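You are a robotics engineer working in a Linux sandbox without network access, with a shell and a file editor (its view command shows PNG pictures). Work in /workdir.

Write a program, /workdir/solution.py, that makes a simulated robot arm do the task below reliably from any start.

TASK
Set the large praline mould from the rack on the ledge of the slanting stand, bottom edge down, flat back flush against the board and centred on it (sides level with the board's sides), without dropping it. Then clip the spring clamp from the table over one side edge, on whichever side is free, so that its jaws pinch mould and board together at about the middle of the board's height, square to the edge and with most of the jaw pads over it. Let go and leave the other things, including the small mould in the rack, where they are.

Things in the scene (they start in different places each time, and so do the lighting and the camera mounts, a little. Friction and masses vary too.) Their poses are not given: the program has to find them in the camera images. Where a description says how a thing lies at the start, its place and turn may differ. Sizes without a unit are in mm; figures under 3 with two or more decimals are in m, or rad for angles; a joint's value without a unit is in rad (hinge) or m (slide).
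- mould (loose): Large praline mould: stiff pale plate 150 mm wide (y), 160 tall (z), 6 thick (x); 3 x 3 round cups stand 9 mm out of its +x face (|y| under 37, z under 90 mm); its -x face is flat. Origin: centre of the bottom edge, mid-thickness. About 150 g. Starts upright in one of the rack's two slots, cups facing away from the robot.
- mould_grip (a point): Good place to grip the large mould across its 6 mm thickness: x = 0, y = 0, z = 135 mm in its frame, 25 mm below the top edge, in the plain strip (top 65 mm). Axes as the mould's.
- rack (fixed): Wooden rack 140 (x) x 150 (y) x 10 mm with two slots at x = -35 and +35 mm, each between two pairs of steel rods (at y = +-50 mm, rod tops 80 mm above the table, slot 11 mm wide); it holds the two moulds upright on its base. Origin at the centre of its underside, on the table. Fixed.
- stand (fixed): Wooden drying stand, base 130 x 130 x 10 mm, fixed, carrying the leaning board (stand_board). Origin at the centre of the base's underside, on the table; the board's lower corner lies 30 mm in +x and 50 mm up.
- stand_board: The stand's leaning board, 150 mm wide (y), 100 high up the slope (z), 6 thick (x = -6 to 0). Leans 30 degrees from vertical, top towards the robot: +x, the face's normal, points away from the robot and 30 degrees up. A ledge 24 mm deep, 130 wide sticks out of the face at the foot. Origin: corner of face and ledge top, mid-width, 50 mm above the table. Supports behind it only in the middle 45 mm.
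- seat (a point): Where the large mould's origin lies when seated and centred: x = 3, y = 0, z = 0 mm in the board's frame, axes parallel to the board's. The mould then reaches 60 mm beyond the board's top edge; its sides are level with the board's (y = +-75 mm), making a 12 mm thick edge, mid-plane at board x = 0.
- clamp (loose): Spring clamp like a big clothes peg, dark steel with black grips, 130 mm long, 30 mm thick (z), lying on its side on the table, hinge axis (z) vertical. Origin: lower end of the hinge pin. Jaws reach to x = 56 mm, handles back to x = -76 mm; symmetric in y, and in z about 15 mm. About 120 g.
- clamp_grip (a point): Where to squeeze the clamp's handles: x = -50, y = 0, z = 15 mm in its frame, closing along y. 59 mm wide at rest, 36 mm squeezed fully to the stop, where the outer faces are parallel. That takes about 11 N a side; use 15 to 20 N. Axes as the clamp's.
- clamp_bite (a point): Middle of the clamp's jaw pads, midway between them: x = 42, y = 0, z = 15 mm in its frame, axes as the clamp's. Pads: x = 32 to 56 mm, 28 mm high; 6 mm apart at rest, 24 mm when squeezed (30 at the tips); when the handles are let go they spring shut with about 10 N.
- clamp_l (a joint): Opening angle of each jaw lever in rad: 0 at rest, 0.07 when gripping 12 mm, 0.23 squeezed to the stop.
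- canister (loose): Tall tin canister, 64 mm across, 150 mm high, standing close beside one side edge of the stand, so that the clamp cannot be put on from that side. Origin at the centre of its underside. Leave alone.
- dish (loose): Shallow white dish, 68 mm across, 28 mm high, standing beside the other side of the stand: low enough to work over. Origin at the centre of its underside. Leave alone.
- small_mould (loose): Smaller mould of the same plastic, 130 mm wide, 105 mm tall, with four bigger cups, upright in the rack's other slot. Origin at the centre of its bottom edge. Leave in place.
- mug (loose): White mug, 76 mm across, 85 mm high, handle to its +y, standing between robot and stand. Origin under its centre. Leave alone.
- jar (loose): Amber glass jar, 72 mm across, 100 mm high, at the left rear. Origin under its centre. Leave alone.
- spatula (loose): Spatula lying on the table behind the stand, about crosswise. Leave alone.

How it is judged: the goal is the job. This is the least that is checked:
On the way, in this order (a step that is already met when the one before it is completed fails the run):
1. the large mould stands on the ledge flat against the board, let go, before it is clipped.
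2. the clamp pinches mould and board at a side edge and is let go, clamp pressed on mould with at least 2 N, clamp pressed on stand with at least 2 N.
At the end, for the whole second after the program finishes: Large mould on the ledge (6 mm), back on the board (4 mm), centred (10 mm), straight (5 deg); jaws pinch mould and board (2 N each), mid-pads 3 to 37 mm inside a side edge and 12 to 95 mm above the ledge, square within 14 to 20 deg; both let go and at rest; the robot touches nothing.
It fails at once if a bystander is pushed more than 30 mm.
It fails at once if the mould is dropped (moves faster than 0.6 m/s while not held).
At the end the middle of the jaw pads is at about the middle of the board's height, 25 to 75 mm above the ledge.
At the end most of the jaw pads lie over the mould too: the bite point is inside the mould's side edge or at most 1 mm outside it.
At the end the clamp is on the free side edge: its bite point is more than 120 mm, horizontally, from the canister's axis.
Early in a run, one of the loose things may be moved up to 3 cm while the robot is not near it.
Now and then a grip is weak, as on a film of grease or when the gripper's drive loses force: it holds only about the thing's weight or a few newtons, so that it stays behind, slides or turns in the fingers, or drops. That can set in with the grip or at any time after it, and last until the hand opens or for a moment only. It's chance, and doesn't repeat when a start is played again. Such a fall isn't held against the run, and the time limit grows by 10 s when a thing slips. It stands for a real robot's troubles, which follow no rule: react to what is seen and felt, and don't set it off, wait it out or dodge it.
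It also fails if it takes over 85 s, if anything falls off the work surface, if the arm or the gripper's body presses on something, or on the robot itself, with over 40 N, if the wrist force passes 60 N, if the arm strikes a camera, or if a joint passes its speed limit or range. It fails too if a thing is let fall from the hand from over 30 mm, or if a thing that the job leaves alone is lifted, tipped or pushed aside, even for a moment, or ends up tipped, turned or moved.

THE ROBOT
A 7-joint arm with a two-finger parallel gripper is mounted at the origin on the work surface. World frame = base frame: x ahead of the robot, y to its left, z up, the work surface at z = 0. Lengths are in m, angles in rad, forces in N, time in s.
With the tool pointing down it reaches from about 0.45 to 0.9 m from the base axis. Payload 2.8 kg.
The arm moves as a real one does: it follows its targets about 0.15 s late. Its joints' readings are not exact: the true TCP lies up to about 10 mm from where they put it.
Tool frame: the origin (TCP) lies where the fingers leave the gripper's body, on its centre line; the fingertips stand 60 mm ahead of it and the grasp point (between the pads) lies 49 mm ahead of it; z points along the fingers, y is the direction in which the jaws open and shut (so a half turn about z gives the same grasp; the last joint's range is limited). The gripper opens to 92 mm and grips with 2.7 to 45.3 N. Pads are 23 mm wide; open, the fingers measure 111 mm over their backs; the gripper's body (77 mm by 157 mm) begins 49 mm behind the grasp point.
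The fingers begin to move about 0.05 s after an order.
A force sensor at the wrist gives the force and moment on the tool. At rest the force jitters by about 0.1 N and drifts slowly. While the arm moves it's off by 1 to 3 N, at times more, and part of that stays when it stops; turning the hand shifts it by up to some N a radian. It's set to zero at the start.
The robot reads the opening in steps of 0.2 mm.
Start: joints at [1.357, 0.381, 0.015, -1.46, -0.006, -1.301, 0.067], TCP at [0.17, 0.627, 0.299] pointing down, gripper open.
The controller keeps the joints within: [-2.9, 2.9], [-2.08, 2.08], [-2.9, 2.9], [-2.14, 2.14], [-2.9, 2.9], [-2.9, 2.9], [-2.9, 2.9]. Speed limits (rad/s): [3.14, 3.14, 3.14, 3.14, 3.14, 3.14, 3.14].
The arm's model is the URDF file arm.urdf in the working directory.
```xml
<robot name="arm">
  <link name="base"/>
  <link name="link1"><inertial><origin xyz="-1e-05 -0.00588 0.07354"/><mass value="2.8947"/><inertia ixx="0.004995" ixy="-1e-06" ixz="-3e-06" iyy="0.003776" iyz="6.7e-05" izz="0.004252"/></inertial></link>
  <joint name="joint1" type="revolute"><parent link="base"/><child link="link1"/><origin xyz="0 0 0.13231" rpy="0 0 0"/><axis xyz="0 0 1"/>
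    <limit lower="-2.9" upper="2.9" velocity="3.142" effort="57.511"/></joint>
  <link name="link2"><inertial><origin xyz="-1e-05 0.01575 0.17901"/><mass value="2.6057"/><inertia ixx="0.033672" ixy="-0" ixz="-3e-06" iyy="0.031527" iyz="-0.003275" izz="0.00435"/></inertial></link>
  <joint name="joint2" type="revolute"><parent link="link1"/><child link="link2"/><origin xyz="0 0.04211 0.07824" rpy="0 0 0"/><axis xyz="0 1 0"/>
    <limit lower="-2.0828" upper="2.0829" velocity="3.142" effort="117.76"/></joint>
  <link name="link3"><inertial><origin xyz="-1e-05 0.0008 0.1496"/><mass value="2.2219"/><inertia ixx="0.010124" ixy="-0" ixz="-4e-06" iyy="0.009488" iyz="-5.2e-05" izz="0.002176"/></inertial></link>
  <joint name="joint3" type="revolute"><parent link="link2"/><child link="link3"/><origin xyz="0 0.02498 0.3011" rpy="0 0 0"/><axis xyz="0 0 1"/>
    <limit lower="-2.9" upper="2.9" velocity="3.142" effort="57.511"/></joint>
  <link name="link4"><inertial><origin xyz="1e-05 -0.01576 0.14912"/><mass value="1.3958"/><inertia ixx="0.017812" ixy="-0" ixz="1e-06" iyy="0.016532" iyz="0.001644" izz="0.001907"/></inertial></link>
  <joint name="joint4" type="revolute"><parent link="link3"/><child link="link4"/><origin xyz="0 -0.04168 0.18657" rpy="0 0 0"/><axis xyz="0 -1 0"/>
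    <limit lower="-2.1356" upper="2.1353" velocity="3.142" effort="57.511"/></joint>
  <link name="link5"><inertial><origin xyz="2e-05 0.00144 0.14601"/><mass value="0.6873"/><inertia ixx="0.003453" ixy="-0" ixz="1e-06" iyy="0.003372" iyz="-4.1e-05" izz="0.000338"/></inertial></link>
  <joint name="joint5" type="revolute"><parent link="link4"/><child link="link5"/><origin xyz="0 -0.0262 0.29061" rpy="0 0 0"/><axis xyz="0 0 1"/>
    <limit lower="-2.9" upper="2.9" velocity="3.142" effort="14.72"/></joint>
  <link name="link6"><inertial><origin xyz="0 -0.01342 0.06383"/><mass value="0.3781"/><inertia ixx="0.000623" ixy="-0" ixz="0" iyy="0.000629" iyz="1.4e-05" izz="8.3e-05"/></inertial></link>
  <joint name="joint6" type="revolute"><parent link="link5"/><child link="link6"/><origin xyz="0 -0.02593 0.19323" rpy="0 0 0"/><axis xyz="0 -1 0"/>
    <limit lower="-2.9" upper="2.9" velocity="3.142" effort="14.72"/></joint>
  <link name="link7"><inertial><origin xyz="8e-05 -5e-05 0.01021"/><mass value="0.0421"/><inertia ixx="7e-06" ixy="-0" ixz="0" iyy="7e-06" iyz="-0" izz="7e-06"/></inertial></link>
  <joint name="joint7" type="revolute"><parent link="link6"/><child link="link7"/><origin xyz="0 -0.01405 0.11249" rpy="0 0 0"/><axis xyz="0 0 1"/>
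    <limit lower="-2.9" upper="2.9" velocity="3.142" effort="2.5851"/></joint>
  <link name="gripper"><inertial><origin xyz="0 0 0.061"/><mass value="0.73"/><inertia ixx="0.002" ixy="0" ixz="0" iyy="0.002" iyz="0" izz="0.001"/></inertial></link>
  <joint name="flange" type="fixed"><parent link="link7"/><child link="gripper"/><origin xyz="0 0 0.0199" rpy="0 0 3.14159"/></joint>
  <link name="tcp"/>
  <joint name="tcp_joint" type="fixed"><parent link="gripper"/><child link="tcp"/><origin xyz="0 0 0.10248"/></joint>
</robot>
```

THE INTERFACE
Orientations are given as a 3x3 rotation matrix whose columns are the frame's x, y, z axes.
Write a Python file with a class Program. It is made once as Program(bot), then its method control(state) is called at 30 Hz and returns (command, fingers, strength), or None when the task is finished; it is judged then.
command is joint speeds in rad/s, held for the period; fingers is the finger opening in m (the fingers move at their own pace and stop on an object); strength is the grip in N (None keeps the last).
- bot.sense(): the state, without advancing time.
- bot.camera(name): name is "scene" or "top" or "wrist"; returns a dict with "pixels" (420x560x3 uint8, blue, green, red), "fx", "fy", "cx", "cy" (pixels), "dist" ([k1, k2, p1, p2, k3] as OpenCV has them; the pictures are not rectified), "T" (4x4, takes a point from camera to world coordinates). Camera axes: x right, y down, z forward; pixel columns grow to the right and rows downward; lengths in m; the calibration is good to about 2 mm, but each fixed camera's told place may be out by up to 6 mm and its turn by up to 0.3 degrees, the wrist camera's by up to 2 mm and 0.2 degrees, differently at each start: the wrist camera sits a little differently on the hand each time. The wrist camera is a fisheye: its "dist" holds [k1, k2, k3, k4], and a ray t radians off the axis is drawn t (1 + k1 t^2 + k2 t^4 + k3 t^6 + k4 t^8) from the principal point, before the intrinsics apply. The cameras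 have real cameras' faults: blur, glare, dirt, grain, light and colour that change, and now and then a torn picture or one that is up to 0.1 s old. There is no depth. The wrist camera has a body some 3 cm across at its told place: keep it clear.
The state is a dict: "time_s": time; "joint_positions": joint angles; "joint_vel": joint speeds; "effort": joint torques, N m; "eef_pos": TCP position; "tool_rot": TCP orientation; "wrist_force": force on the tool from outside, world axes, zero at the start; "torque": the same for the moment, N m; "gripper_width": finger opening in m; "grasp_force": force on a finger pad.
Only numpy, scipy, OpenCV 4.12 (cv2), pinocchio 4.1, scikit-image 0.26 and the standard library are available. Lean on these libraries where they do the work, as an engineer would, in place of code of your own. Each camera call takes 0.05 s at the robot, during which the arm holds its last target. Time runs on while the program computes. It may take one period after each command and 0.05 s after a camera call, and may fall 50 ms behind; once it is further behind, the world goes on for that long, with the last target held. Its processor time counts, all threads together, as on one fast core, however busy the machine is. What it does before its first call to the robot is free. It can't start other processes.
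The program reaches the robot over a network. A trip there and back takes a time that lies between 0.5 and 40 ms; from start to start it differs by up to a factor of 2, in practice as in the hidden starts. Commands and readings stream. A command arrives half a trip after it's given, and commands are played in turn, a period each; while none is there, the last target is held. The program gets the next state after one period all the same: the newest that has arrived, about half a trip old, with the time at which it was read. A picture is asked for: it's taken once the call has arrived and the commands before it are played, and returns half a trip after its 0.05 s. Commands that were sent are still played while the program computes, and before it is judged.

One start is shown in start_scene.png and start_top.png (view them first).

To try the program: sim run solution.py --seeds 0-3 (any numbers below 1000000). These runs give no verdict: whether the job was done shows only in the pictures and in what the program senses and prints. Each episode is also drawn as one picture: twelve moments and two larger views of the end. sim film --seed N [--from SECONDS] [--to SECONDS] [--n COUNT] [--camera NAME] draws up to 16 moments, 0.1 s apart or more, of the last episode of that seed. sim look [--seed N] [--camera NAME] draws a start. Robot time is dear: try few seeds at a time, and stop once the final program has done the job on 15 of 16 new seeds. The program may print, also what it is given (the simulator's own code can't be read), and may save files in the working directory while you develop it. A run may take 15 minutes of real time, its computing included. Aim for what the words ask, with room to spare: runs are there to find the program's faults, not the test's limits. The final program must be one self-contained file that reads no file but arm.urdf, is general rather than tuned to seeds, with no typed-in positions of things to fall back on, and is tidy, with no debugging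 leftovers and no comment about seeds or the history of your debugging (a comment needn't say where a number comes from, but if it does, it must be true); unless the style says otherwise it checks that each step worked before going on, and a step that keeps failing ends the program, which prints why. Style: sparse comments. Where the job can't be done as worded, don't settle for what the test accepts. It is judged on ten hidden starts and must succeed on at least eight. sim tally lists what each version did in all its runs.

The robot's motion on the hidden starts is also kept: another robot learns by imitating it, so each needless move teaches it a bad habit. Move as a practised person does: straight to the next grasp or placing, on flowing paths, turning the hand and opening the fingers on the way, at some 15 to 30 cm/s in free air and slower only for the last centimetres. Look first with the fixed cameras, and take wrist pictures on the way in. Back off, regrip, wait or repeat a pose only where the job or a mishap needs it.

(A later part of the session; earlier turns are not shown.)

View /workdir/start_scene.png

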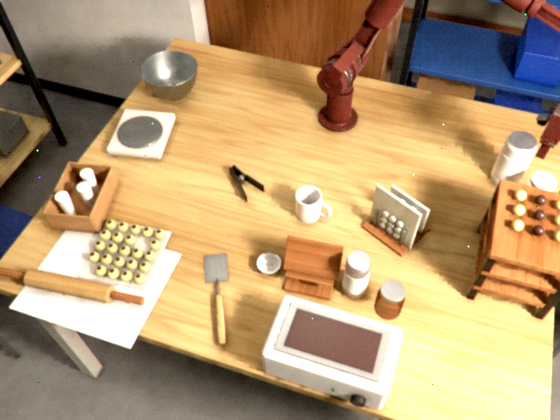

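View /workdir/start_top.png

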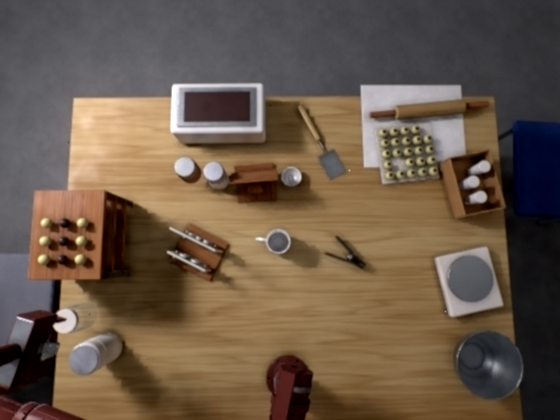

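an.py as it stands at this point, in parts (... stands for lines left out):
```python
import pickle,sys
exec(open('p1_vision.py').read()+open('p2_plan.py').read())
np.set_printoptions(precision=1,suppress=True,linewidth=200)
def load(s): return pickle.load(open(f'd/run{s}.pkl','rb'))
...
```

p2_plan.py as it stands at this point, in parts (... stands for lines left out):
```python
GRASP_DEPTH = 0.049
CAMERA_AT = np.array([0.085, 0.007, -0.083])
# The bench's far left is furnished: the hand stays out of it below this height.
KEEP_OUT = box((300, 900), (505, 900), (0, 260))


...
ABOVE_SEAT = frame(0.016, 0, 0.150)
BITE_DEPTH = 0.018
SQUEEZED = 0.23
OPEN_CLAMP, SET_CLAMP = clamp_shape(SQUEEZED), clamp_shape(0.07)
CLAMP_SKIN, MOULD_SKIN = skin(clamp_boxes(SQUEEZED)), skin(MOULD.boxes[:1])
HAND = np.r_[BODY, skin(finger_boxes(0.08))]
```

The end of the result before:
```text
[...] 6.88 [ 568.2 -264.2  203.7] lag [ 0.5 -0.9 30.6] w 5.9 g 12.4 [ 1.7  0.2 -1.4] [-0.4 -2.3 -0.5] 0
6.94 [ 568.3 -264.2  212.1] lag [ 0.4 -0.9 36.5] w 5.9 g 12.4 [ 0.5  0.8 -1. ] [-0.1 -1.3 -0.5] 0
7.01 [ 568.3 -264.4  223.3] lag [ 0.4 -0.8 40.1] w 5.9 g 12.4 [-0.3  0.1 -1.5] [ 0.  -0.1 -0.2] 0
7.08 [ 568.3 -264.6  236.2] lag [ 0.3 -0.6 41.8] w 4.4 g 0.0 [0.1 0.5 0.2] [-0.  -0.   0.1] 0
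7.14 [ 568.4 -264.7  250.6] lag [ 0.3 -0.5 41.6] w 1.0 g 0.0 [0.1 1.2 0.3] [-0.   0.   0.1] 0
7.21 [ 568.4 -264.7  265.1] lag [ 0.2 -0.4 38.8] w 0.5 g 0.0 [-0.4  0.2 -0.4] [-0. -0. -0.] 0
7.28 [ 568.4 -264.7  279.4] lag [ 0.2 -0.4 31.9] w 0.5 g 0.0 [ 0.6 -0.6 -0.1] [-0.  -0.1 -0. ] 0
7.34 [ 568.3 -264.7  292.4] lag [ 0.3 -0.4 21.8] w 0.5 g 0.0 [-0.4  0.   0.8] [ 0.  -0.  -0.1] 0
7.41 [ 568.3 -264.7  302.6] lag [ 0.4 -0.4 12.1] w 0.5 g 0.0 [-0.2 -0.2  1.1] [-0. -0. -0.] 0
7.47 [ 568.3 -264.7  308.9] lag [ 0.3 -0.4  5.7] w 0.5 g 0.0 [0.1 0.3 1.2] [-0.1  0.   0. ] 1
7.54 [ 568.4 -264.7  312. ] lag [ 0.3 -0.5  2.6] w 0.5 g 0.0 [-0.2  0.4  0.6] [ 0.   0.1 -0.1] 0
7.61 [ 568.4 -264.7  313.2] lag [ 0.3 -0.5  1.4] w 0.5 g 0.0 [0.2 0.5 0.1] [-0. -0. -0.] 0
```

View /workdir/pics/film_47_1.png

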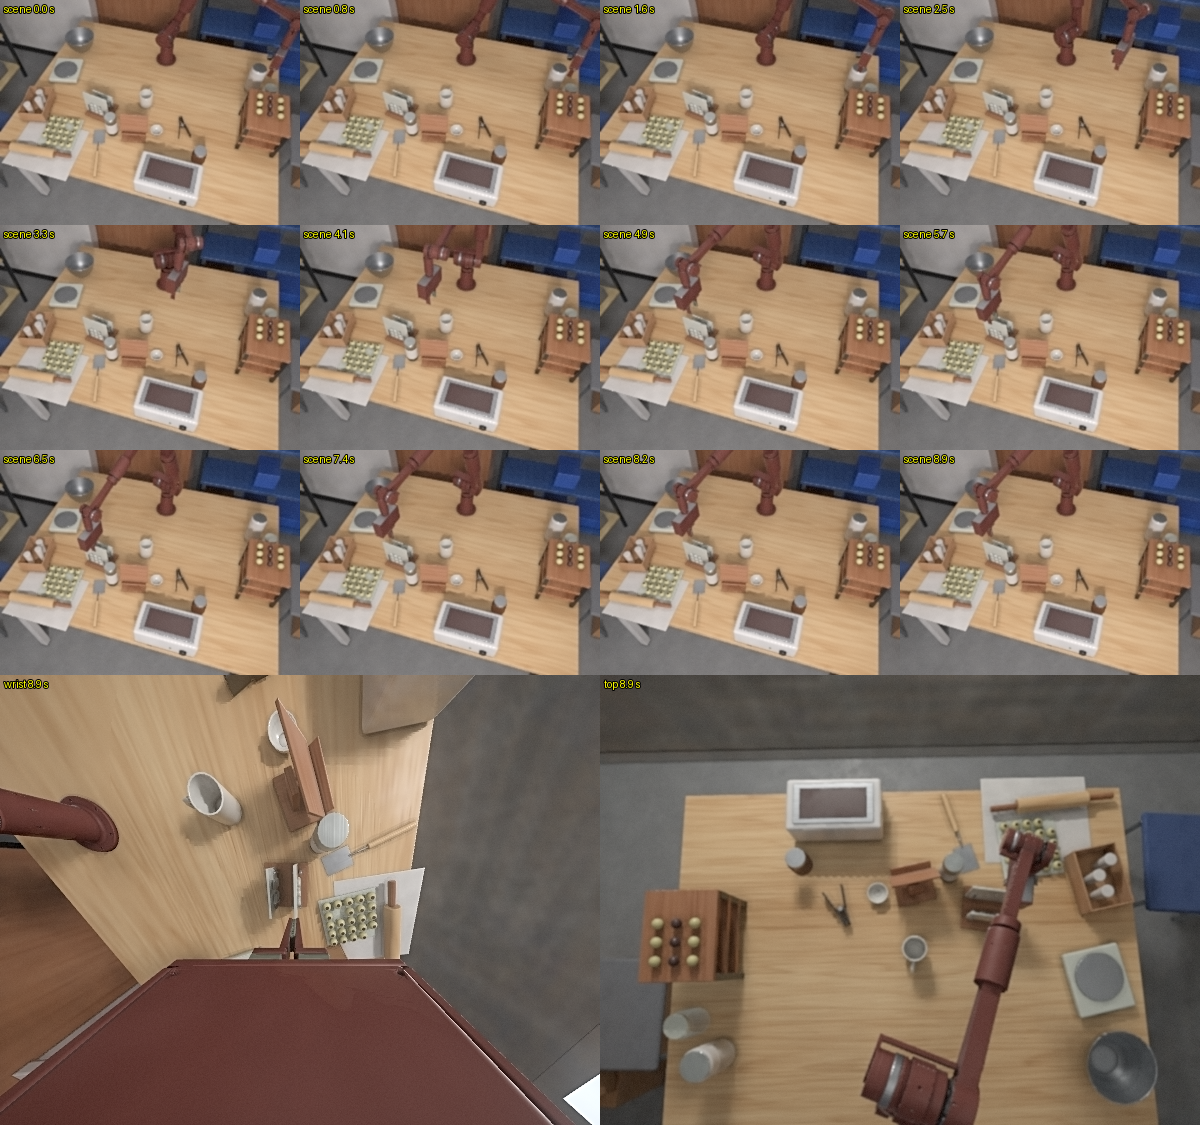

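```bash
cd /workdir; ./run.sh 1; python3 an.py 1;  python3 sg.py 1 6.2 7.2
```

View /workdir/pics/a.png

```text
seed 1: ran (23.71 s, 0.78 s of it while the program computed)
  peaks: {'wrist_N': 9.85, 'joint_speed': 0.77}
    10.9 ledge [ 1.5  0.7 -4.5  0.6 -0.5 -0.4]
    11.5 board True [ 1.5  1.  -4.6  0.3 -4.1 -0.2]
    11.8 plan 0.0 [-0.092, 0.0, 0.002, 0.0, 0.2] 0.051 0.081
    21.1 end [-0.8 -0.4  0.7 -4.3 11.  -6.3] [-1.6  1.3 -1.7]
seed 1 drawn, picture: /workdir/pics/film_48_1.png
1 run

7 4.7 nb 2 0.72 [  2.1  -6.4   0.8  -0.2 -10.2   6.3] [ 569.4 -265.6  145.8]
8 5.0 nb 2 0.78 [-0.3 -0.2  1.4 -0.1 -3.7  1.4] [ 569.1 -265.8  147.2]
9 5.2 nb 2 0.78 [ 0.1  0.4  1.2 -0.1  3.1  1.2] [ 569.2 -265.5  148.4]
10 8.1 nb 4 0.73 [ 2.3 -2.   6.3  0.5  1.1  4.2] [623.  -22.1   6.3]
11 8.3 nb 4 0.68 [ 0.1 -0.2  1.  -0.1  0.1 14. ] [623.1 -22.3   7.3]
12 8.7 nb 4 0.62 [-0.3  0.1  0.   0.4 -3.1 -2.7] [622.8 -22.3   7.3]
13 9.0 nb 4 0.62 [0.4 0.1 0.1 0.2 0.5 0.9] [623.2 -22.1   7.4]
14 13.9 nb 7 0.52 [-16.5  21.2   2.4   1.4  -0.8  34.9] [504.6 196.9  17.4]
15 14.3 nb 7 0.59 [-0.9  0.6 -0.7  3.3 -0.2  0.4] [505.7 196.7  16.7]
16 14.6 nb 7 0.60 [ 0.4 -0.5  1.6  4.7 -0.9 -3.9] [505.1 197.   18.4]
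17 16.3 nb 7 0.63 [  5.2   1.7   0.4  -7.6 -14.6  -4.6] [495.6 196.   30.7]
18 19.1 nb 7 0.60 [-0.1 -0.6  0.4 -9.3  6.3 -3.2] [569.5  92.1 194. ]
18 19.1 nb 4 0.44 [ 0.1  6.9 -4.8  3.3  0.3 -0.1] [621.7 -15.4   2.6]
19 19.4 nb 7 0.62 [-0.  -0.1 -0.1 -4.9  0.4  1.6] [557.6  81.6 176.7]
19 19.4 nb 4 0.56 [ 5.6 -2.4 -3.2  1.4 -0.2 -5. ] [627.7 -16.4  -0.6]
20 19.8 nb 7 0.61 [  0.2   0.   -0.6  -3.8 -11.9  -0.4] [575.3  84.1 143.6]
20 19.8 nb 4 0.52 [-0.5  0.   1.6  1.2  3.1 -3.4] [627.3 -16.5   1. ]
21 21.1 nb 7 0.54 [-0.2 -0.2 -0.3 -3.9 13.3 -1.4] [618.5  40.   95.8]
21 21.1 nb 4 0.48 [-2.8 -0.1  4.1  2.5  3.8  5.1] [624.6 -17.3   5.2]
6.22 [ 568.9 -264.9  198.8] lag [-0.2 -0.5 -1.4] w 25.7 g 0.0 [-0.1  0.6  0.3] [ 0.  -0.1  0. ] 0
6.28 [ 569.  -264.9  198.1] lag [-0.3 -0.4 -0.7] w 12.2 g 0.0 [-0.2  0.5 -0.1] [0.  0.1 0.1] 0
6.35 [ 569.2 -265.   197.9] lag [-0.5 -0.4 -0.6] w 5.9 g 40.0 [-0.2  0.3  0.1] [0.  0.1 0. ] 0
6.42 [ 569.2 -265.   197.9] lag [-0.5 -0.4 -0.5] w 5.9 g 40.0 [-0.2  0.5  0.7] [ 0.1  0.  -0.1] 0
6.48 [ 569.2 -265.   197.9] lag [-0.5 -0.4 -0.1] w 5.9 g 40.0 [-0.   0.6  0.8] [ 0.2 -0.1 -0.5] 1
6.55 [ 569.2 -265.   197.9] lag [-0.5 -0.4  1.6] w 5.9 g 40.0 [0.1 0.7 1.2] [ 0.2 -0.  -0.6] 1
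6.62 [ 569.2 -265.   197.9] lag [-0.5 -0.4  5. ] w 5.9 g 40.0 [0.  0.6 1.3] [ 0.3 -0.2 -0.7] 0
6.68 [ 569.2 -265.   197.9] lag [-0.5 -0.4 10.4] w 5.9 g 40.0 [0.  0.6 1.3] [ 0.3 -0.2 -0.7] 0
6.75 [ 568.8 -264.9  198.1] lag [-0.1 -0.5 18.5] w 5.9 g 40.0 [ 0.9  0.1 -1.6] [-0.4 -0.5  0.1] 0
6.82 [ 568.  -264.4  200.4] lag [ 0.7 -1.  27.5] w 5.9 g 40.0 [ 1.7  0.5 -4.2] [-1.2 -3.3 -0.7] 0
6.88 [ 568.1 -264.3  207.3] lag [ 0.6 -1.1 34.4] w 5.9 g 40.0 [ 1.4  0.3 -3. ] [-0.6 -2.  -0.5] 0
6.95 [ 568.3 -264.2  217.4] lag [ 0.4 -1.2 39. ] w 5.9 g 40.0 [-0.7  0.7 -1.7] [-0.1 -0.4  0. ] 0
7.02 [ 568.4 -264.3  229.8] lag [ 0.3 -1.1 41.2] w 5.9 g 40.0 [ 0.2 -0.1 -2. ] [-0.1 -0.1 -0.1] 0
7.08 [ 568.5 -264.5  243.4] lag [ 0.2 -0.9 42.3] w 5.9 g 40.0 [ 0.1  0.5 -1.4] [-0.1  0.  -0. ] 1
7.15 [ 568.5 -264.5  257.7] lag [ 0.  -0.3 42.3] w 5.9 g 40.0 [ 0.1  1.8 -1.6] [-0.1 -0.   0. ] 0
```

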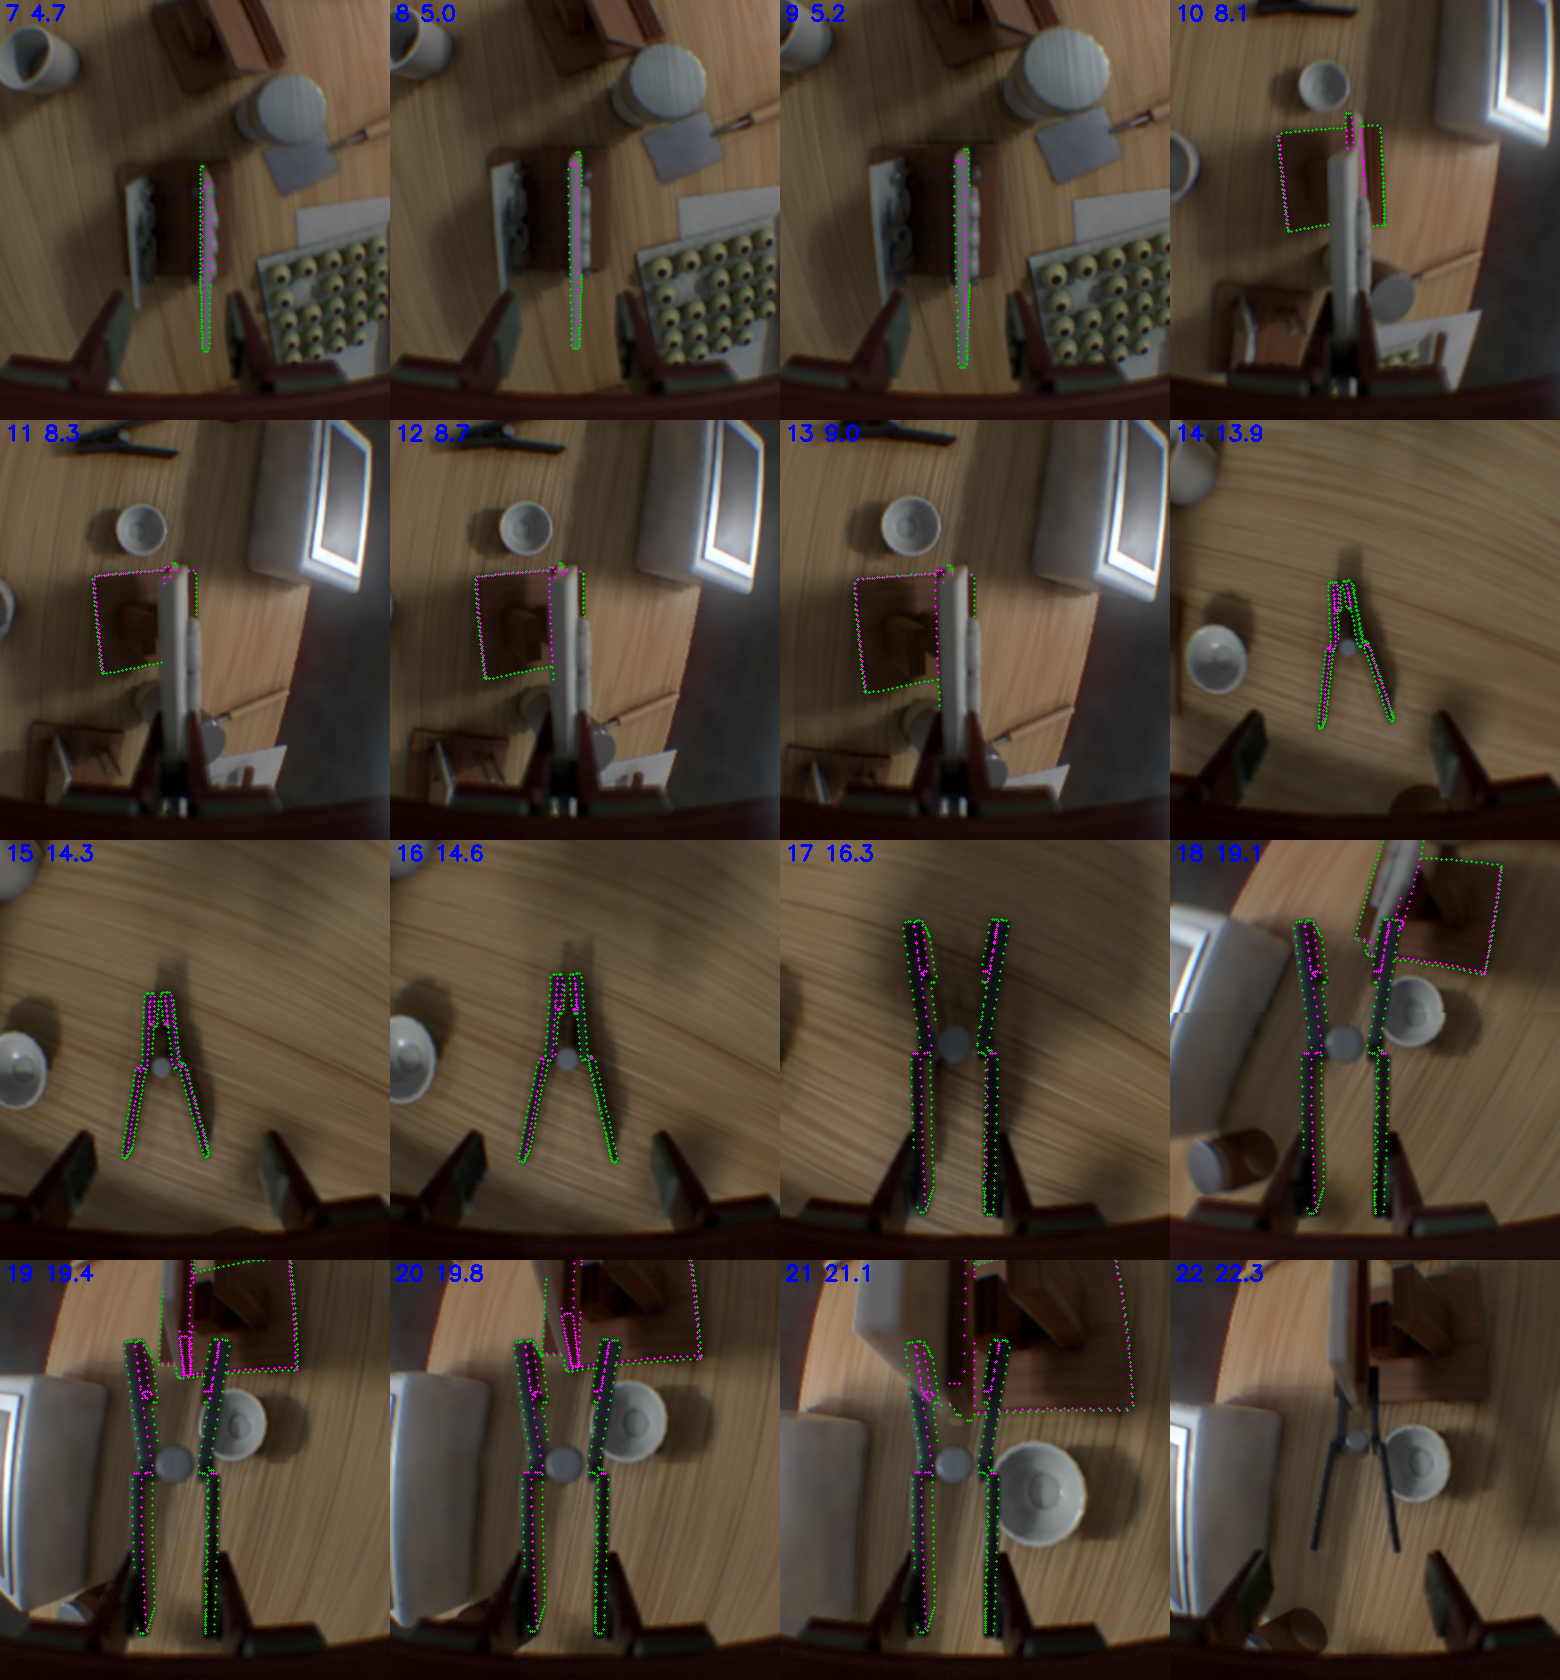

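```bash
cd /workdir; export OMP_NUM_THREADS=1 OPENBLAS_NUM_THREADS=1
python3 - <<'E'
s=open('p1_vision.py').read()
s=s.replace('''def find_round(plan, name, allowed):''','''def find_round(plan, name, allowed):''')
s=s[:s.index('def find_bystanders')]+'''def find_bystanders(plan, stand):
    """Returns how clear the choice of the free side is, its sign along the stand's y, and the round things' scores and places."""
    x, y = np.moveaxis((plan.xy - stand[:2, 3]) @ stand[:2, :2], 2, 0)
    options = []
    for side in (-1, 1):
        canister = find_round(plan, "canister", np.hypot(x, y + side * 0.13) < 0.05)
        dish = find_round(plan, "dish", np.hypot(x, y - side * 0.13) < 0.05)
        options.append((canister[0] + dish[0], side, {"canister": canister, "dish": dish}))
    _, side, found = best(options)
    rest = np.all([norm(plan.xy - p, axis=2) > 0.06 for _, p in found.values()], axis=0)
    found["mug"] = find_round(plan, "mug", rest & (x < -0.08) & (np.abs(plan.xy[..., 1]) < 0.3))
    rest &= norm(plan.xy - found["mug"][1], axis=2) > 0.06
    found["jar"] = find_round(plan, "jar", rest & (plan.xy[..., 1] > 0))
    return abs(options[0][0] - options[1][0]), side, found

'''
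s=s.replace('''    fits = [(score, *fit_fixed(plan.views, CLAMP, T @ LYING)) for score, T in peaks]
    return best(((a + b) / 2, T) for a, b, T in fits)
''','''    fits = [(score, *fit_fixed(plan.views, CLAMP, T @ LYING)) for score, T in peaks]
    return best((0.7 * b + 0.3 * a, T) for a, b, T in fits)
''')
open('p1_vision.py','w').write(s)

s=open('p3_job.py').read()
head=s[:s.index('    # ---- looking')]
head=head.replace('''        self.holding = None
        self.steps''','''        self.holding, self.mishaps = None, 0
        self.steps''')
head=head.replace('''        yield
        if self.holding:
            name, low, high = self.holding
            if not low < self.state["gripper_width"] < high:
                self.holding = None
                raise Mishap(f"the {name} slipped")
''','''        yield
        if self.holding and not self.gripped():
            raise Mishap(f"the {self.holding} slipped")
        if norm(self.force()) > BUMP and self.state["time_s"] > self.calm_from:
            raise Mishap("the hand met something")

    def gripped(self):
        low, high = GRIP_WIDTH[self.holding]
        return low < self.state["gripper_width"] < high

    def weak(self):
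        return self.state["grasp_force"] < 0.65 * self.strength
''').replace("self.holding, self.mishaps = None, 0","self.holding, self.calm_from = None, 0.0")
head=head[:head.index('    def close(self')]+'''    def close(self, name):
        self.fingers, self.strength = 0.0, GRIP_FORCE[name]
        widths = collections.deque(maxlen=4)
        for i in range(60):
            yield
            widths.append(self.state["gripper_width"])
            if i > 6 and np.ptp(widths) < 0.0005:
                break
        self.holding = name
        if not self.gripped():
            raise Mishap(f"the grip on the {name} failed")

    def open(self, width):
        self.holding, self.fingers, self.strength = None, width, 20.0
        for _ in range(45):
            yield
            if self.state["gripper_width"] > width - 0.015:
                return

    def lift(self, height):
        """Lifts straight up. While the thing is still low, a grip felt to be weak is given up."""
        start = tool_pose(self.aim)
        for _ in itertools.chain(self.go(frame(z=0.015) @ start, 0.08), self.go(frame(z=height) @ start, 0.22)):
            yield
            if self.weak() and self.state["eef_pos"][2] < start[2, 3] + 0.025:
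                self.halt(self.tool())
                yield from self.press(start, 0.08, np.array([0, 0, -1]), 6.0, np.zeros(3))
                yield from self.open(self.state["gripper_width"] + 0.03)
                raise Mishap("the grip was weak")

    def stop(self):
        """Stands still after a mishap, and lets the hand pull free of whatever it met."""
        self.halt(self.tool())
        self.calm_from = self.state["time_s"] + 1.0
        for _ in range(5):
            yield

'''
head=head.replace("SEEN_CLOSE =",'''BUMP = 14.0
TRIES = 4
GRIP_FORCE = {"mould": 35.0, "clamp": 20.0}
GRIP_WIDTH = {"mould": (0.004, 0.010), "clamp": (0.031, 0.041)}
SEEN_CLOSE =''')
tail='''    # ---- looking

    def fixed_views(self, count=1):
        views = []
        for name in ("top", "scene"):
            pictures = [self.bot.camera(name) for _ in range(count)]
            views.append(View(dict(pictures[0], pixels=np.sort([p["pixels"] for p in pictures], axis=0)[count // 2])))
        return views

    def wrist_view(self):
        """A wrist picture, the tool's pose in it, and the hand as it blocks the view."""
        view = View(self.bot.camera("wrist"))
        tool = view.T @ inv(self.mount)
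        return view, tool, moved(tool, hand_in_view(self.state["gripper_width"]))

    def front_view(self):
        """A scene picture, its camera placed by the stand so that its error drops out, and the tool's pose in it."""
        before = self.bot.sense()
        view = View(dict(self.bot.camera("scene"), T=self.stand @ self.scene_from_stand))
        return view, average([pose(s["eef_pos"], s["tool_rot"]) for s in (before, self.bot.sense())])

    def survey(self):
        self.mount = inv(self.tool()) @ self.bot.camera("wrist")["T"]
        for _ in range(3):
            plan = Plan(self.fixed_views(3), *TABLE)
            a, self.stand = find_stand(plan)
            b, self.rack, self.mould, self.small = find_rack(plan)
            c, self.side, self.rounds = find_bystanders(plan, self.stand)
            if a > 0.41 and b > 0.48 and c > 0.12:
                break
        else:
            raise Stuck("the stand, the rack or the free side could not be made out")
        self.clamp_score, self.clamp = find_clamp(plan)
        scene = plan.views[1]
        seen = fit(scene, STAND, self.stand, ON_TABLE, self.canister(), lattice(0.015, 0.015, yaw=0.04))[0]
        self.scene_from_stand = inv(seen) @ scene.T
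        self.note("survey", a, b, c, self.clamp_score)

    def look_again(self):
        """Follows any loose thing that has been moved since the first look."""
        plan = Plan(self.fixed_views(), *TABLE)
        for name, (was, place) in self.rounds.items():
            score, now = find_round(plan, name, norm(plan.xy - place, axis=2) < 0.036)
            if score > 0.6 * was and norm(now - place) > 0.01:
                self.rounds[name] = was, now
                self.note("moved", name, score, was, tuple(now - place))
        score, small = fit_fixed(plan.views, SMALL_MOULD, self.small, search=ALONG_SLOT)
        if score > 0.5:
            self.small = small
        score, clamp = fit_fixed(plan.views, CLAMP, self.clamp, search=lattice(0.032, 0.032, yaw=0.06, step=4 * MM, turn=0.06))
        self.note("again", score, gap(self.clamp, clamp))
        if score > 0.45:
            self.clamp = clamp
        elif self.clamp_score < 0.45:
            self.clamp = best([(self.clamp_score, self.clamp), find_clamp(plan)])[1]

    def places(self):
        return {name: place for name, (_, place) in self.rounds.items()}

    def obstacles(self, mould=True):
        boxes = moved(self.stand, STAND.boxes) + [KEEP_OUT, box((-45, 45), (-55, 55), (0, 80), self.rack)]
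        boxes += moved(self.small, SMALL_MOULD.boxes) + moved(self.mould, MOULD.boxes if mould else [])
        return Obstacles(boxes, self.places())

    def canister(self):
        return [box((-30, 30), (-30, 30), (0, 152), frame(*self.places()["canister"], yaw=heading(self.stand)))]

    def close_in(self, goal, stages, look, trackers, what):
        """Follows goal(stage) through the (stage, speed) list, with a picture at each, until the trackers are sure."""
        for stage, speed in stages:
            yield from self.go(goal(stage), speed)
            look()
        for _ in range(5):
            if all(t.sure() for t in trackers):
                return
            self.note("unsure", what)
            yield from self.go(goal(stages[-1][0]), SLOW)
            yield from self.wait(0.12)
            look()
        raise Mishap(f"the wrist camera could not make out the {what}")

    def reach_cost(self, poses):
        if min(map(wrist_room, poses)) > 0.05:
            return 0.0
        return 2 * shortfall(min(self.arm.solve(T, -1.2)[1] for T in poses), 0.05)

    def settle_on(self, T):
        yield from self.go(back(T, 0.012), NEAR)
        yield from self.go(T, SLOW)
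        yield from self.wait(0.25)

    # ---- the mould

    def seated(self, mould, slack):
        off = np.abs(gap(self.stand @ SEAT, mould))
        return off[1] < slack and off[2] < 0.008 and off[3] < 0.05

    def in_rack(self):
        return self.mould[2, 2] > 0.97

    def mould_grasp(self):
        seat, obstacles = self.stand @ SEAT, self.obstacles(mould=False)
        facing = np.sign(self.tool()[:3, 0] @ seat[:3, 1])
        options = [(lean + 0.1 * (s != facing), grasp(0, -s * 0.057 * lean, 0.135 + 0.008 * lean, s * np.pi / 2, lean))
                   for s in (1, -1) for lean in (0, 0.2, 0.4, 0.55, 0.7)]
        return cheapest(options, lambda G: 3 * shortfall(obstacles.swept(BODY, [self.mould @ G, seat @ G]), 0.02),
                        lambda G: self.reach_cost([self.mould @ G, seat @ G, seat @ ABOVE_SEAT @ G]))[1]

    def pick_mould(self):
        """Grips the mould, in the rack or on the stand, and returns its pose in the hand."""
        G = inv(GRIP) @ self.mould_grasp()
        mould = Tracker(HELD_MOULD, self.mould @ GRIP, (0.01, 0.01, 0.006, 0.006, 0.02, 0.1), lattice(0.015, 0.036, yaw=0.04))

        def goal(height):
            return mould.T @ frame(z=height) @ G

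        def look():
            view, _, hand = self.wrist_view()
            mould.update(view, hand + moved(self.small, SMALL_MOULD.boxes))

        self.fingers = 0.05
        stages = [(0.1, NEAR), (0.072, NEAR), (0.048, NEAR)]
        if not self.over(goal(0)):
            yield from self.travel(goal(0.13), [goal(0), self.stand @ SEAT @ GRIP @ G], HAND, self.obstacles())
        else:
            stages = [(0.07, NEAR), (0.06, SLOW), (0.048, SLOW)]
        yield from self.close_in(goal, stages, look, [mould], "mould")
        self.mould = mould.T @ inv(GRIP)
        self.fingers = 0.035
        yield from self.settle_on(goal(0))
        yield from self.close("mould")
        return inv(self.tool()) @ self.mould

    def over(self, T):
        """Whether the hand is already lined up above a grasp."""
        off = np.abs(gap(T, self.tool()))
        return (off < [0.05, 0.03, 0.16, 0.3, 0.3, 0.3]).all()

    def mould_in_hand(self, held):
        """The held mould as the scene camera sees it, or None if it sits as it did."""
        view, tool = self.front_view()
        T, score = fit(view, HELD_MOULD, tool @ held @ GRIP, (0, 0.01, 0.01, 0.1, 0, 0), moved(tool, hand_in_view(0.006)),
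                       lattice(y=0.008, z=0.04, roll=0.3, step=4 * MM, turn=0.05))
        seen = inv(tool) @ T @ inv(GRIP)
        off = np.abs(gap(held, seen))
        self.note("in hand", score, gap(held, seen))
        return seen if score > 0.5 and (off[1] > 0.008 or off[2] > 0.009 or off[3] > 0.05) else None

    def place_mould(self, held, afar):
        stand = Tracker(STAND, self.stand, SEEN_CLOSE, lattice(0.015, 0.015, yaw=0.04))

        def goal(offset):
            return self.stand @ SEAT @ offset @ inv(self.held)

        def look():
            view, tool, hand = self.wrist_view()
            stand.update(view, hand + moved(tool @ self.held, MOULD.boxes) + self.canister())
            self.stand = stand.T

        def check_hold():
            if self.mould_in_hand(self.held) is not None:
                yield from self.wait(0.4)
                seen = self.mould_in_hand(self.held)
                self.held = self.held if seen is None else seen

        self.held = held
        if afar:
            yield from self.travel(goal(ABOVE_SEAT), [goal(np.eye(4))], np.r_[BODY, apply(held, MOULD_SKIN)],
                                   self.obstacles(mould=False))
            stages = [(frame(0.015, 0, 0.135), 0.08), (frame(0.013, 0, 0.11), NEAR), (frame(0.011, 0, 0.08), NEAR)]
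            yield from self.close_in(goal, stages, look, [stand], "stand")
            yield from self.go(goal(frame(0.009, 0, 0.055)), NEAR)
        yield from check_hold()
        yield from self.go(goal(frame(0.004, 0, 0.016)), 0.1)
        yield from self.go(goal(frame(0.002, 0, 0.006)), 0.03)
        board = self.stand @ BOARD
        if not (yield from self.press(goal(frame(0.001, 0, -0.014)), FEEL, -board[:3, 2], 3.0, self.force())):
            self.note("no ledge")
            if not self.weak() and self.mould_in_hand(self.held) is None:
                raise Mishap("the mould did not meet the ledge")
        self.note("ledge", gap(self.stand @ SEAT, self.tool() @ self.held))
        yield from self.wait(0.1)
        hit = yield from self.press(frame(*-0.004 * board[:3, 0]) @ tool_pose(self.aim), FEEL, -board[:3, 0], 1.5, self.force())
        self.note("board", hit, gap(self.stand @ SEAT, self.tool() @ self.held))
        yield from self.open(0.045)

    def find_mould(self):
        """Looks for the mould on the stand and in the rack, after it has left the hand."""
        for _ in range(3):
            view, tool = self.front_view()
            hand = moved(tool, hand_in_view(self.state["gripper_width"]))
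            T, score = fit(view, MOULD, self.stand @ SEAT, (0, 0.01, 0.005, 0.05, 0, 0), hand + self.canister(),
                           lattice(y=0.045, z=0.006))
            self.note("on stand", score, gap(self.stand @ SEAT, T))
            if score > 0.5:
                return T if not self.seated(T, 0.006) else self.stand @ SEAT @ frame(y=gap(self.stand @ SEAT, T)[1])
            score, T = fit_fixed(self.fixed_views(), MOULD, self.racked, hand + moved(self.small, SMALL_MOULD.boxes), ALONG_SLOT)
            self.note("in rack", score)
            if score > 0.5:
                return T
        raise Stuck("the mould has fallen where it cannot be gripped")

    def set_mould(self):
        self.racked = self.mould
        for _ in range(TRIES):
            try:
                if self.holding:
                    self.halt(self.tool())
                    yield from self.go(self.stand @ BOARD @ frame(0.004, 0, 0.02) @ inv(self.stand @ BOARD) @ self.tool(), SLOW)
                    yield from self.wait(0.3)
                    afar = abs(gap(self.stand @ SEAT, self.tool() @ self.held)[2]) > 0.1
                    yield from self.place_mould(self.held, afar)
                else:
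                    self.held = yield from self.pick_mould()
                    if self.in_rack():
                        yield from self.lift(0.125)
                    else:
                        yield from self.go(self.mould @ frame(0.004, 0, 0.016) @ inv(self.held), SLOW)
                        yield from self.wait(0.2)
                    yield from self.place_mould(self.held, self.in_rack())
                self.mould = self.find_mould()
                if self.seated(self.mould, 0.006):
                    return
                reason = "the mould is not centred on the board"
            except Mishap as mishap:
                reason = str(mishap)
                yield from self.stop()
                if not (self.holding and self.gripped()):
                    yield from self.open(0.05)
                    yield from self.wait(0.3)
                    self.mould = self.find_mould()
                    if self.seated(self.mould, 0.006):
                        return
            print("Trying again:", reason)
        raise Stuck(reason)

    # ---- the clamp

    def clamp_plan(self):
        """Chooses the grasp, and the poses (board frame) where the clamp starts onto the edge and where it ends."""
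        obstacles = self.obstacles()
        others = Obstacles([KEEP_OUT] + moved(self.small, SMALL_MOULD.boxes), self.places())
        board = self.stand @ BOARD
        options = []
        for lean, x, z, height, rise in itertools.product(
                (0.2, 0.1, 0.0, 0.35, 0.5, 0.65), (-0.092, -0.082, -0.102), (0.001, 0.006), (0.051, 0.063), (0.03, 0.075)):
            end = frame(0, self.side * (0.075 - BITE_DEPTH), height, yaw=-self.side * np.pi / 2)
            penalty = 0.5 * abs(lean - 0.2) + 0.15 * (x != -0.092) + 0.1 * (z > 0.002) + 0.2 * (height > 0.06) + 0.05 * (rise > 0.05)
            options.append((penalty, ((x, 0, z + 0.006 * lean, 0, lean), end @ frame(-0.044, 0, rise), end)))
        known = {}

        def pick_cost(option):
            if option[0] not in known:
                T = self.clamp @ grasp(*option[0])
                known[option[0]] = 2 * shortfall(obstacles.swept(HAND, [T, back(T, 0.03)]), 0.018) + self.reach_cost([T])
            return known[option[0]]

        def hand_cost(option):
            return 2 * shortfall(obstacles.swept(HAND, [board @ T @ grasp(*option[0]) for T in option[1:]]), 0.018)

        def clamp_cost(option):
            return 2 * shortfall(others.swept(CLAMP_SKIN, [board @ T for T in option[1:]]), 0.018)

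        cost, (G, entry, end) = cheapest(options, pick_cost, clamp_cost, hand_cost,
                                         lambda o: self.reach_cost([board @ T @ grasp(*o[0]) for T in o[1:]]))
        self.note("plan", cost, G, end[2, 3], entry[2, 3])
        return grasp(*G), entry, end

    def on_table(self):
        return self.clamp[2, 3] < 0.05

    def pick_clamp(self, G):
        """Squeezes the clamp, on the table or on the board, and returns its pose in the hand."""
        clamp = Tracker(CLAMP if self.on_table() else SET_CLAMP, self.clamp, SEEN_CLOSE, lattice(0.024, 0.024, yaw=0.08))

        def goal(height):
            return clamp.T @ frame(z=height) @ G

        def look():
            view, _, hand = self.wrist_view()
            clamp.update(view, hand + moved(self.mould, MOULD.boxes))
            if len(clamp.fits) > 1:
                clamp.search = lattice(0.012, 0.012, yaw=0.04)

        self.fingers = 0.086
        stages = [(0.11, NEAR), (0.08, NEAR), (0.05, NEAR)]
        if not self.over(goal(0)):
            yield from self.travel(goal(0.14), [goal(0)], HAND, self.obstacles())
        else:
            stages = [(0.07, NEAR), (0.06, SLOW), (0.05, SLOW)]
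        yield from self.close_in(goal, stages, look, [clamp], "clamp")
        self.clamp = clamp.T
        yield from self.settle_on(goal(0))
        yield from self.close("clamp")
        return inv(self.tool()) @ self.clamp

    def clip(self, entry, end):
        stand = Tracker(STAND, self.stand, SEEN_CLOSE, lattice(0.012, 0.012, yaw=0.04), 0.35)
        # The clamp can only slide and turn between the pads, so it is tracked about the gripped point.
        pivot = frame(-0.092)
        clamp = Tracker(HELD_CLAMP, self.held @ pivot, (0.004, 0.002, 0.003, 0.005, 0.05, 0.01),
                        lattice(x=0.009, z=0.006, pitch=0.48, turn=0.06), 0.42)

        def goal(offset):
            return self.stand @ BOARD @ offset @ inv(self.held)

        def look(board=True):
            view, tool, hand = self.wrist_view()
            clamp.update(view, hand, tool)
            self.held = clamp.T @ inv(pivot)
            if board:
                stand.update(view, hand + moved(tool @ clamp.T, HELD_CLAMP.boxes) + moved(self.mould, MOULD.boxes) + self.canister())
                self.stand = stand.T

        look(board=False)
        yield from self.travel(goal(entry @ frame(-0.012, 0, 0.075)), [goal(end)], np.r_[HAND, apply(self.held, CLAMP_SKIN)],
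                               self.obstacles())
        stages = [(entry @ frame(-0.008, 0, 0.05), NEAR), (entry @ frame(-0.004, 0, 0.025), NEAR), (entry, 0.1)]
        yield from self.close_in(goal, stages, look, [stand, clamp], "board's edge")
        self.note("held", gap(clamp.start, clamp.T))
        yield from self.go(goal(average([entry, end])), 0.07)
        yield from self.go(goal(end), SLOW)
        yield from self.wait(0.3)
        yield from self.open(0.08)

    def clamp_on_board(self, end):
        """The clamp's pose if the wrist camera sees it on the board's edge, else None."""
        for _ in range(3):
            view, _, hand = self.wrist_view()
            T, score = fit(view, SET_CLAMP, self.stand @ BOARD @ end, (0.01, 0.003, 0.01, 0.01, 0.1, 0.02),
                           hand + moved(self.mould, MOULD.boxes), lattice(x=0.024, z=0.036, pitch=0.32, step=4 * MM, turn=0.08))
            self.note("on board", score, gap(self.stand @ BOARD @ end, T))
            if score > 0.45:
                return T

    def clipped(self, clamp):
        x, y, z = (inv(self.stand @ BOARD) @ clamp)[:3, 3]
        return abs(x) < 0.005 and 0.045 < self.side * y < 0.068 and 0.032 < z < 0.071 and abs(clamp[:3, 0] @ self.stand[:3, 1]) > 0.984

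    def put_back(self):
        """Returns a clamp that is no longer properly held to where it lay."""
        self.holding, self.fingers = None, 0.0
        rest = self.clamp @ inv(self.taken)
        if not self.over(rest):
            yield from self.go(self.stand @ BOARD @ frame(0, self.side * 0.045, 0.03) @ inv(self.stand @ BOARD) @ self.tool(), NEAR)
            yield from self.travel(frame(z=0.1) @ rest, [rest], np.r_[HAND, apply(self.held, CLAMP_SKIN)], self.obstacles())
        yield from self.press(rest, 0.07, np.array([0, 0, -1]), 7.0, self.force())

    def find_dropped_clamp(self):
        for _ in range(2):
            view, _, hand = self.wrist_view()
            T, score = fit(view, CLAMP, self.clamp, SEEN_CLOSE, hand, lattice(0.024, 0.024, yaw=0.32, step=4 * MM, turn=0.08))
            self.note("where it was", score)
            if score > 0.5 and self.on_table():
                return T
            score, T = find_clamp(Plan(self.fixed_views(), *TABLE))
            self.note("dropped", score, T[:3, 3] * 1e3)
            if score > 0.43:
                return T
            x, y, _ = self.state["eef_pos"]
            aside = frame(yaw=-np.sign(y) * 0.5) @ frame(x, y, 0.36, yaw=self.aim[5]) @ DOWN
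            yield from self.travel(aside, [], HAND, self.obstacles())
            yield from self.wait(0.4)
        raise Stuck("the clamp has fallen where it cannot be gripped")

    def set_clamp(self):
        self.look_again()
        G, entry, end = self.clamp_plan()
        yield from self.go(back(tool_pose(self.aim), 0.07), 0.2)
        for _ in range(TRIES):
            try:
                if self.holding:
                    yield from self.go(self.tool() @ self.held @ frame(-0.045, 0, 0.02) @ inv(self.held), SLOW)
                else:
                    self.held = self.taken = yield from self.pick_clamp(G)
                    if self.on_table():
                        yield from self.lift(0.07)
                    else:
                        yield from self.go(self.clamp @ frame(-0.045, 0, 0.02) @ inv(self.held), SLOW)
                yield from self.clip(entry, end)
                reason = "the clamp does not sit well on the edge"
            except Mishap as mishap:
                reason = str(mishap)
                yield from self.stop()
                if self.holding and self.gripped():
                    print("Trying again:", reason)
                    continue
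                at_edge = (np.abs(gap(self.stand @ BOARD @ end, self.tool() @ self.held)[:3]) < [0.025, 0.01, 0.06]).all()
                if self.holding and self.state["gripper_width"] > 0.03 and not at_edge and self.on_table():
                    yield from self.put_back()
                yield from self.open(0.08)
            yield from self.go(back(tool_pose(self.aim), 0.06), 0.15)
            yield from self.wait(0.4)
            clamp = self.clamp_on_board(end) if self.over(self.stand @ BOARD @ end @ G) else None
            if clamp is not None and self.clipped(clamp):
                return
            print("Trying again:", reason)
            if clamp is None:
                self.clamp = yield from self.find_dropped_clamp()
                G, entry, end = self.clamp_plan()
            else:
                self.clamp = clamp
        raise Stuck(reason)

    def note(self, *what):
        pass

    def job(self):
        self.survey()
        yield from self.set_mould()
        yield from self.set_clamp()
        if not self.seated(self.find_mould(), 0.009):
            raise Stuck("the mould shifted as it was clipped")
        print("Done: the mould is clipped to the board.")
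'''
head=head.replace("def travel(self, T, onward, points, obstacles, floor=0.0):","def travel(self, T, onward, points, obstacles):").replace("lowest = max(floor, min(start[2], goal[2]))","lowest = min(start[2], goal[2])")
head=head.replace("        except Stuck as reason:","        except (Stuck, Mishap) as reason:")
head=head.replace("wanted = np.clip(obstacles.swept(points, [tool_pose(start), T]) - 0.003, 0.005, 0.035)","ends = obstacles.swept(points, [tool_pose(start), T])")
head=head.replace('''            return 3 * shortfall(obstacles.swept(points, poses), wanted) + 3 * shortfall(
                min(map(wrist_room, poses)) + 0.02, 0.015)
''','''            return (3 * shortfall(obstacles.swept(points, poses[2:-2]), 0.035)
                    + 3 * shortfall(obstacles.swept(points, poses[:2] + poses[-2:]), np.clip(ends, 0.005, 0.03))
                    + shortfall(min(map(wrist_room, poses)) + 0.02, 0.015))
''')
open('p3_job.py','w').write(head+tail)

s=open('p2_plan.py').read()
s=s.replace('''OPEN_CLAMP, SET_CLAMP = clamp_shape(SQUEEZED), clamp_shape(0.07)
''','''GRIP = frame(z=0.135)
HELD_MOULD = MOULD.about(GRIP)
HELD_CLAMP, SET_CLAMP = clamp_shape(SQUEEZED).about(frame(-0.092)), clamp_shape(0.07)
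''').replace("box((300, 900), (505, 900), (0, 260))","box((300, 900), (510, 900), (0, 260))")
open('p2_plan.py','w').write(s)
s=open('p1_vision.py').read()
s=s.replace('''        self.colour, self.boxes = colour, list(boxes) + list(extra)
''','''        self.colour, self.boxes, self.count, self.step = colour, list(boxes) + list(extra), len(boxes), step
''').replace('''.transpose(1, 0, 2)

''','''.transpose(1, 0, 2)

    def about(self, T):
        """The same shape with T as its frame."""
        boxes = moved(inv(T), self.boxes)
        return Shape(self.colour, boxes[:self.count], boxes[self.count:], self.step)

''')
open('p1_vision.py','w').write(s)
E
./run.sh 2-5
```

```text
seed 2: ran (18.9 s, 1.29 s of it while the program computed)
  peaks: {'wrist_N': 7.81, 'joint_speed': 0.69}
    0.0 survey 0.591 0.689 0.36 0.49177086
    9.3 in hand 0.763 [  0.   -0.    3.3 -14.1  -0.   -0. ]
    10.6 ledge [ 3.4  1.4  3.7  2.2 -3.3 -0.3]
    11.2 board True [ 3.9  1.9  3.4  3.1 -7.1  0.9]
    11.4 on stand 0.69 [-0.  -0.2  2.9 -8.3  0.  -0. ]
    11.4 moved mug 0.477 0.723 [0.004, -0.012]
    11.4 again 0.471 [-9.7 -6.4 -0.   0.   0.  -5.1]
    11.4 plan 2.878 [-0.092, 0.0, 0.002, 0.0, 0.1] 0.051 0.081
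    Stopped: the arm cannot reach
seed 3: ran (14.14 s, 0.91 s of it while the program computed)
  peaks: {'wrist_N': 10.85, 'joint_speed': 0.59}
    0.0 survey 0.634 0.71 0.339 0.540389
    9.4 in hand 0.693 [-0.  -0.6  0.5  4.9 -0.  -0. ]
    11.4 ledge [  -8.2  -90.8   37.6 -153.8   54.9  -13.5]
    12.1 board False [  -6.4  -90.5   38.5 -153.    46.9  -11.7]
    12.3 on stand 0.211 [  0.  -33.3  -5.7  40.6  -0.    0. ]
    12.3 in rack 0.325
    12.3 on stand 0.154 [ -0.  -22.8  -0.9  16.8   0.    0. ]
    12.3 in rack 0.327
    12.3 on stand 0.172 [ -0.  -31.1  -1.    8.8   0.    0. ]
    12.3 in rack 0.311
    Stopped: the mould has fallen where it cannot be gripped
seed 4: ran (32.62 s, 1.11 s of it while the program computed)
  peaks: {'wrist_N': 42.6, 'joint_speed': 0.7}
    0.0 survey 0.549 0.666 0.552 0.6027146
    8.8 unsure stand
    9.3 in hand 0.703 [-0.   5.6  3.2 -5.4 -0.   0. ]
    10.9 ledge [ 1.2  1.  -0.5  0.8  0.3  1.2]
    11.5 board True [ 0.7  1.1 -0.5  1.  -1.9  0.6]
    11.7 on stand 0.699 [-0.   6.1  5.7 -0.6  0.  -0. ]
    Trying again: the mould is not centred on the board
    14.7 in hand 0.693 [-0.   8.6 -6.  10.9  0.  -0. ]
    15.2 in hand 0.632 [-0.   7.2 -6.3 -2.4  0.  -0. ]
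    15.9 ledge [ 3.2  1.4  8.9  1.  -1.   1.6]
    Trying again: the hand met something
    16.9 in hand 0.647 [-0.   9.  -6.3 12.1  0.  -0. ]
    17.4 in hand 0.67 [-0.   8.8 -5.3 11.6  0.  -0. ]
    18.4 ledge [ 2.9 -1.7  3.9 -1.5 -1.1  2.4]
    18.9 board True [ 2.4 -2.3  3.7 -1.7 -2.6 -0.5]
    19.1 on stand 0.675 [  0.   -3.7   4.9 -11.   -0.   -0. ]
    19.1 again 0.66 [11.7 15.2 -0.  -0.  -0.  -4.8]
    19.1 plan 7.277 [-0.092, 0.0, 0.008, 0.0, 0.35] 0.063 0.138
    Trying again: the hand met something
    23.7 where it was 0.611
    23.7 plan 8.283 [-0.092, 0.0, 0.007, 0.0, 0.2] 0.051 0.126
    Trying again: the hand met something
    26.2 where it was 0.55
    26.2 plan 8.526 [-0.092, 0.0, 0.007, 0.0, 0.2] 0.051 0.126
    Trying again: the hand met something
    28.7 where it was 0.564
    28.7 plan 8.324 [-0.102, 0.0, 0.009, 0.0, 0.5] 0.063 0.138
    Trying again: the hand met something
    31.2 where it was 0.553
    31.2 plan 7.88 [-0.092, 0.0, 0.007, 0.0, 0.2] 0.051 0.126
    Stopped: the hand met something
seed 5: ran (44.66 s, 1.05 s of it while the program computed)
  peaks: {'wrist_N': 13.49, 'joint_speed': 0.56}
    0.0 survey 0.619 0.661 0.342 0.46273217
    9.0 in hand 0.828 [ 0.  -2.7  1.2 -1.7 -0.   0. ]
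    10.4 ledge [1.4 1.3 0.9 1.1 0.4 1.5]
    11.1 board True [ 0.9  1.3  0.9  1.4 -2.3  0.7]
    11.3 on stand 0.824 [ 0.  -1.6  1.1 -0.7 -0.   0. ]
    11.3 again 0.515 [-25.8  14.2  -0.   -0.   -0.   -0.7]
    11.3 plan 0.0 [-0.092, 0.0, 0.002, 0.0, 0.2] 0.051 0.081
    19.2 held [  5.1   0.7  -1.3  -7.4 -55.5  42.3]
    21.5 on board 0.677 [ -3.6  -0.3 -19.5  -3.6 180.5   1.9]
    Trying again: the clamp does not sit well on the edge
    26.6 held [ 3.4 -1.1 -1.7 -5.  65.6 23. ]
    28.9 on board 0.636 [ -6.2  -0.4 -19.7  -4.1 189.4  -3.7]
    Trying again: the clamp does not sit well on the edge
    33.8 held [  2.2  -1.   -2.6  -4.5 -10.7  21.1]
    36.1 on board 0.671 [ -6.6  -0.  -21.5  -0.9 191.4  -2.8]
    Trying again: the clamp does not sit well on the edge
    40.9 held [ 3.5 -1.  -1.1 -4.4 46.  21.6]
    43.2 on board 0.619 [ -7.   -0.4 -18.5  -2.9 156.9  -2.9]
    43.2 on stand 0.788 [ 0.  -0.4  2.1  7.1 -0.   0. ]
    Done: the mould is clipped to the board.
seed 2 drawn, picture: /workdir/pics/film_52_2.png
seed 3 drawn, picture: /workdir/pics/film_52_3.png
seed 4 drawn, picture: /workdir/pics/film_52_4.png
seed 5 drawn, picture: /workdir/pics/film_52_5.png
4 run
```

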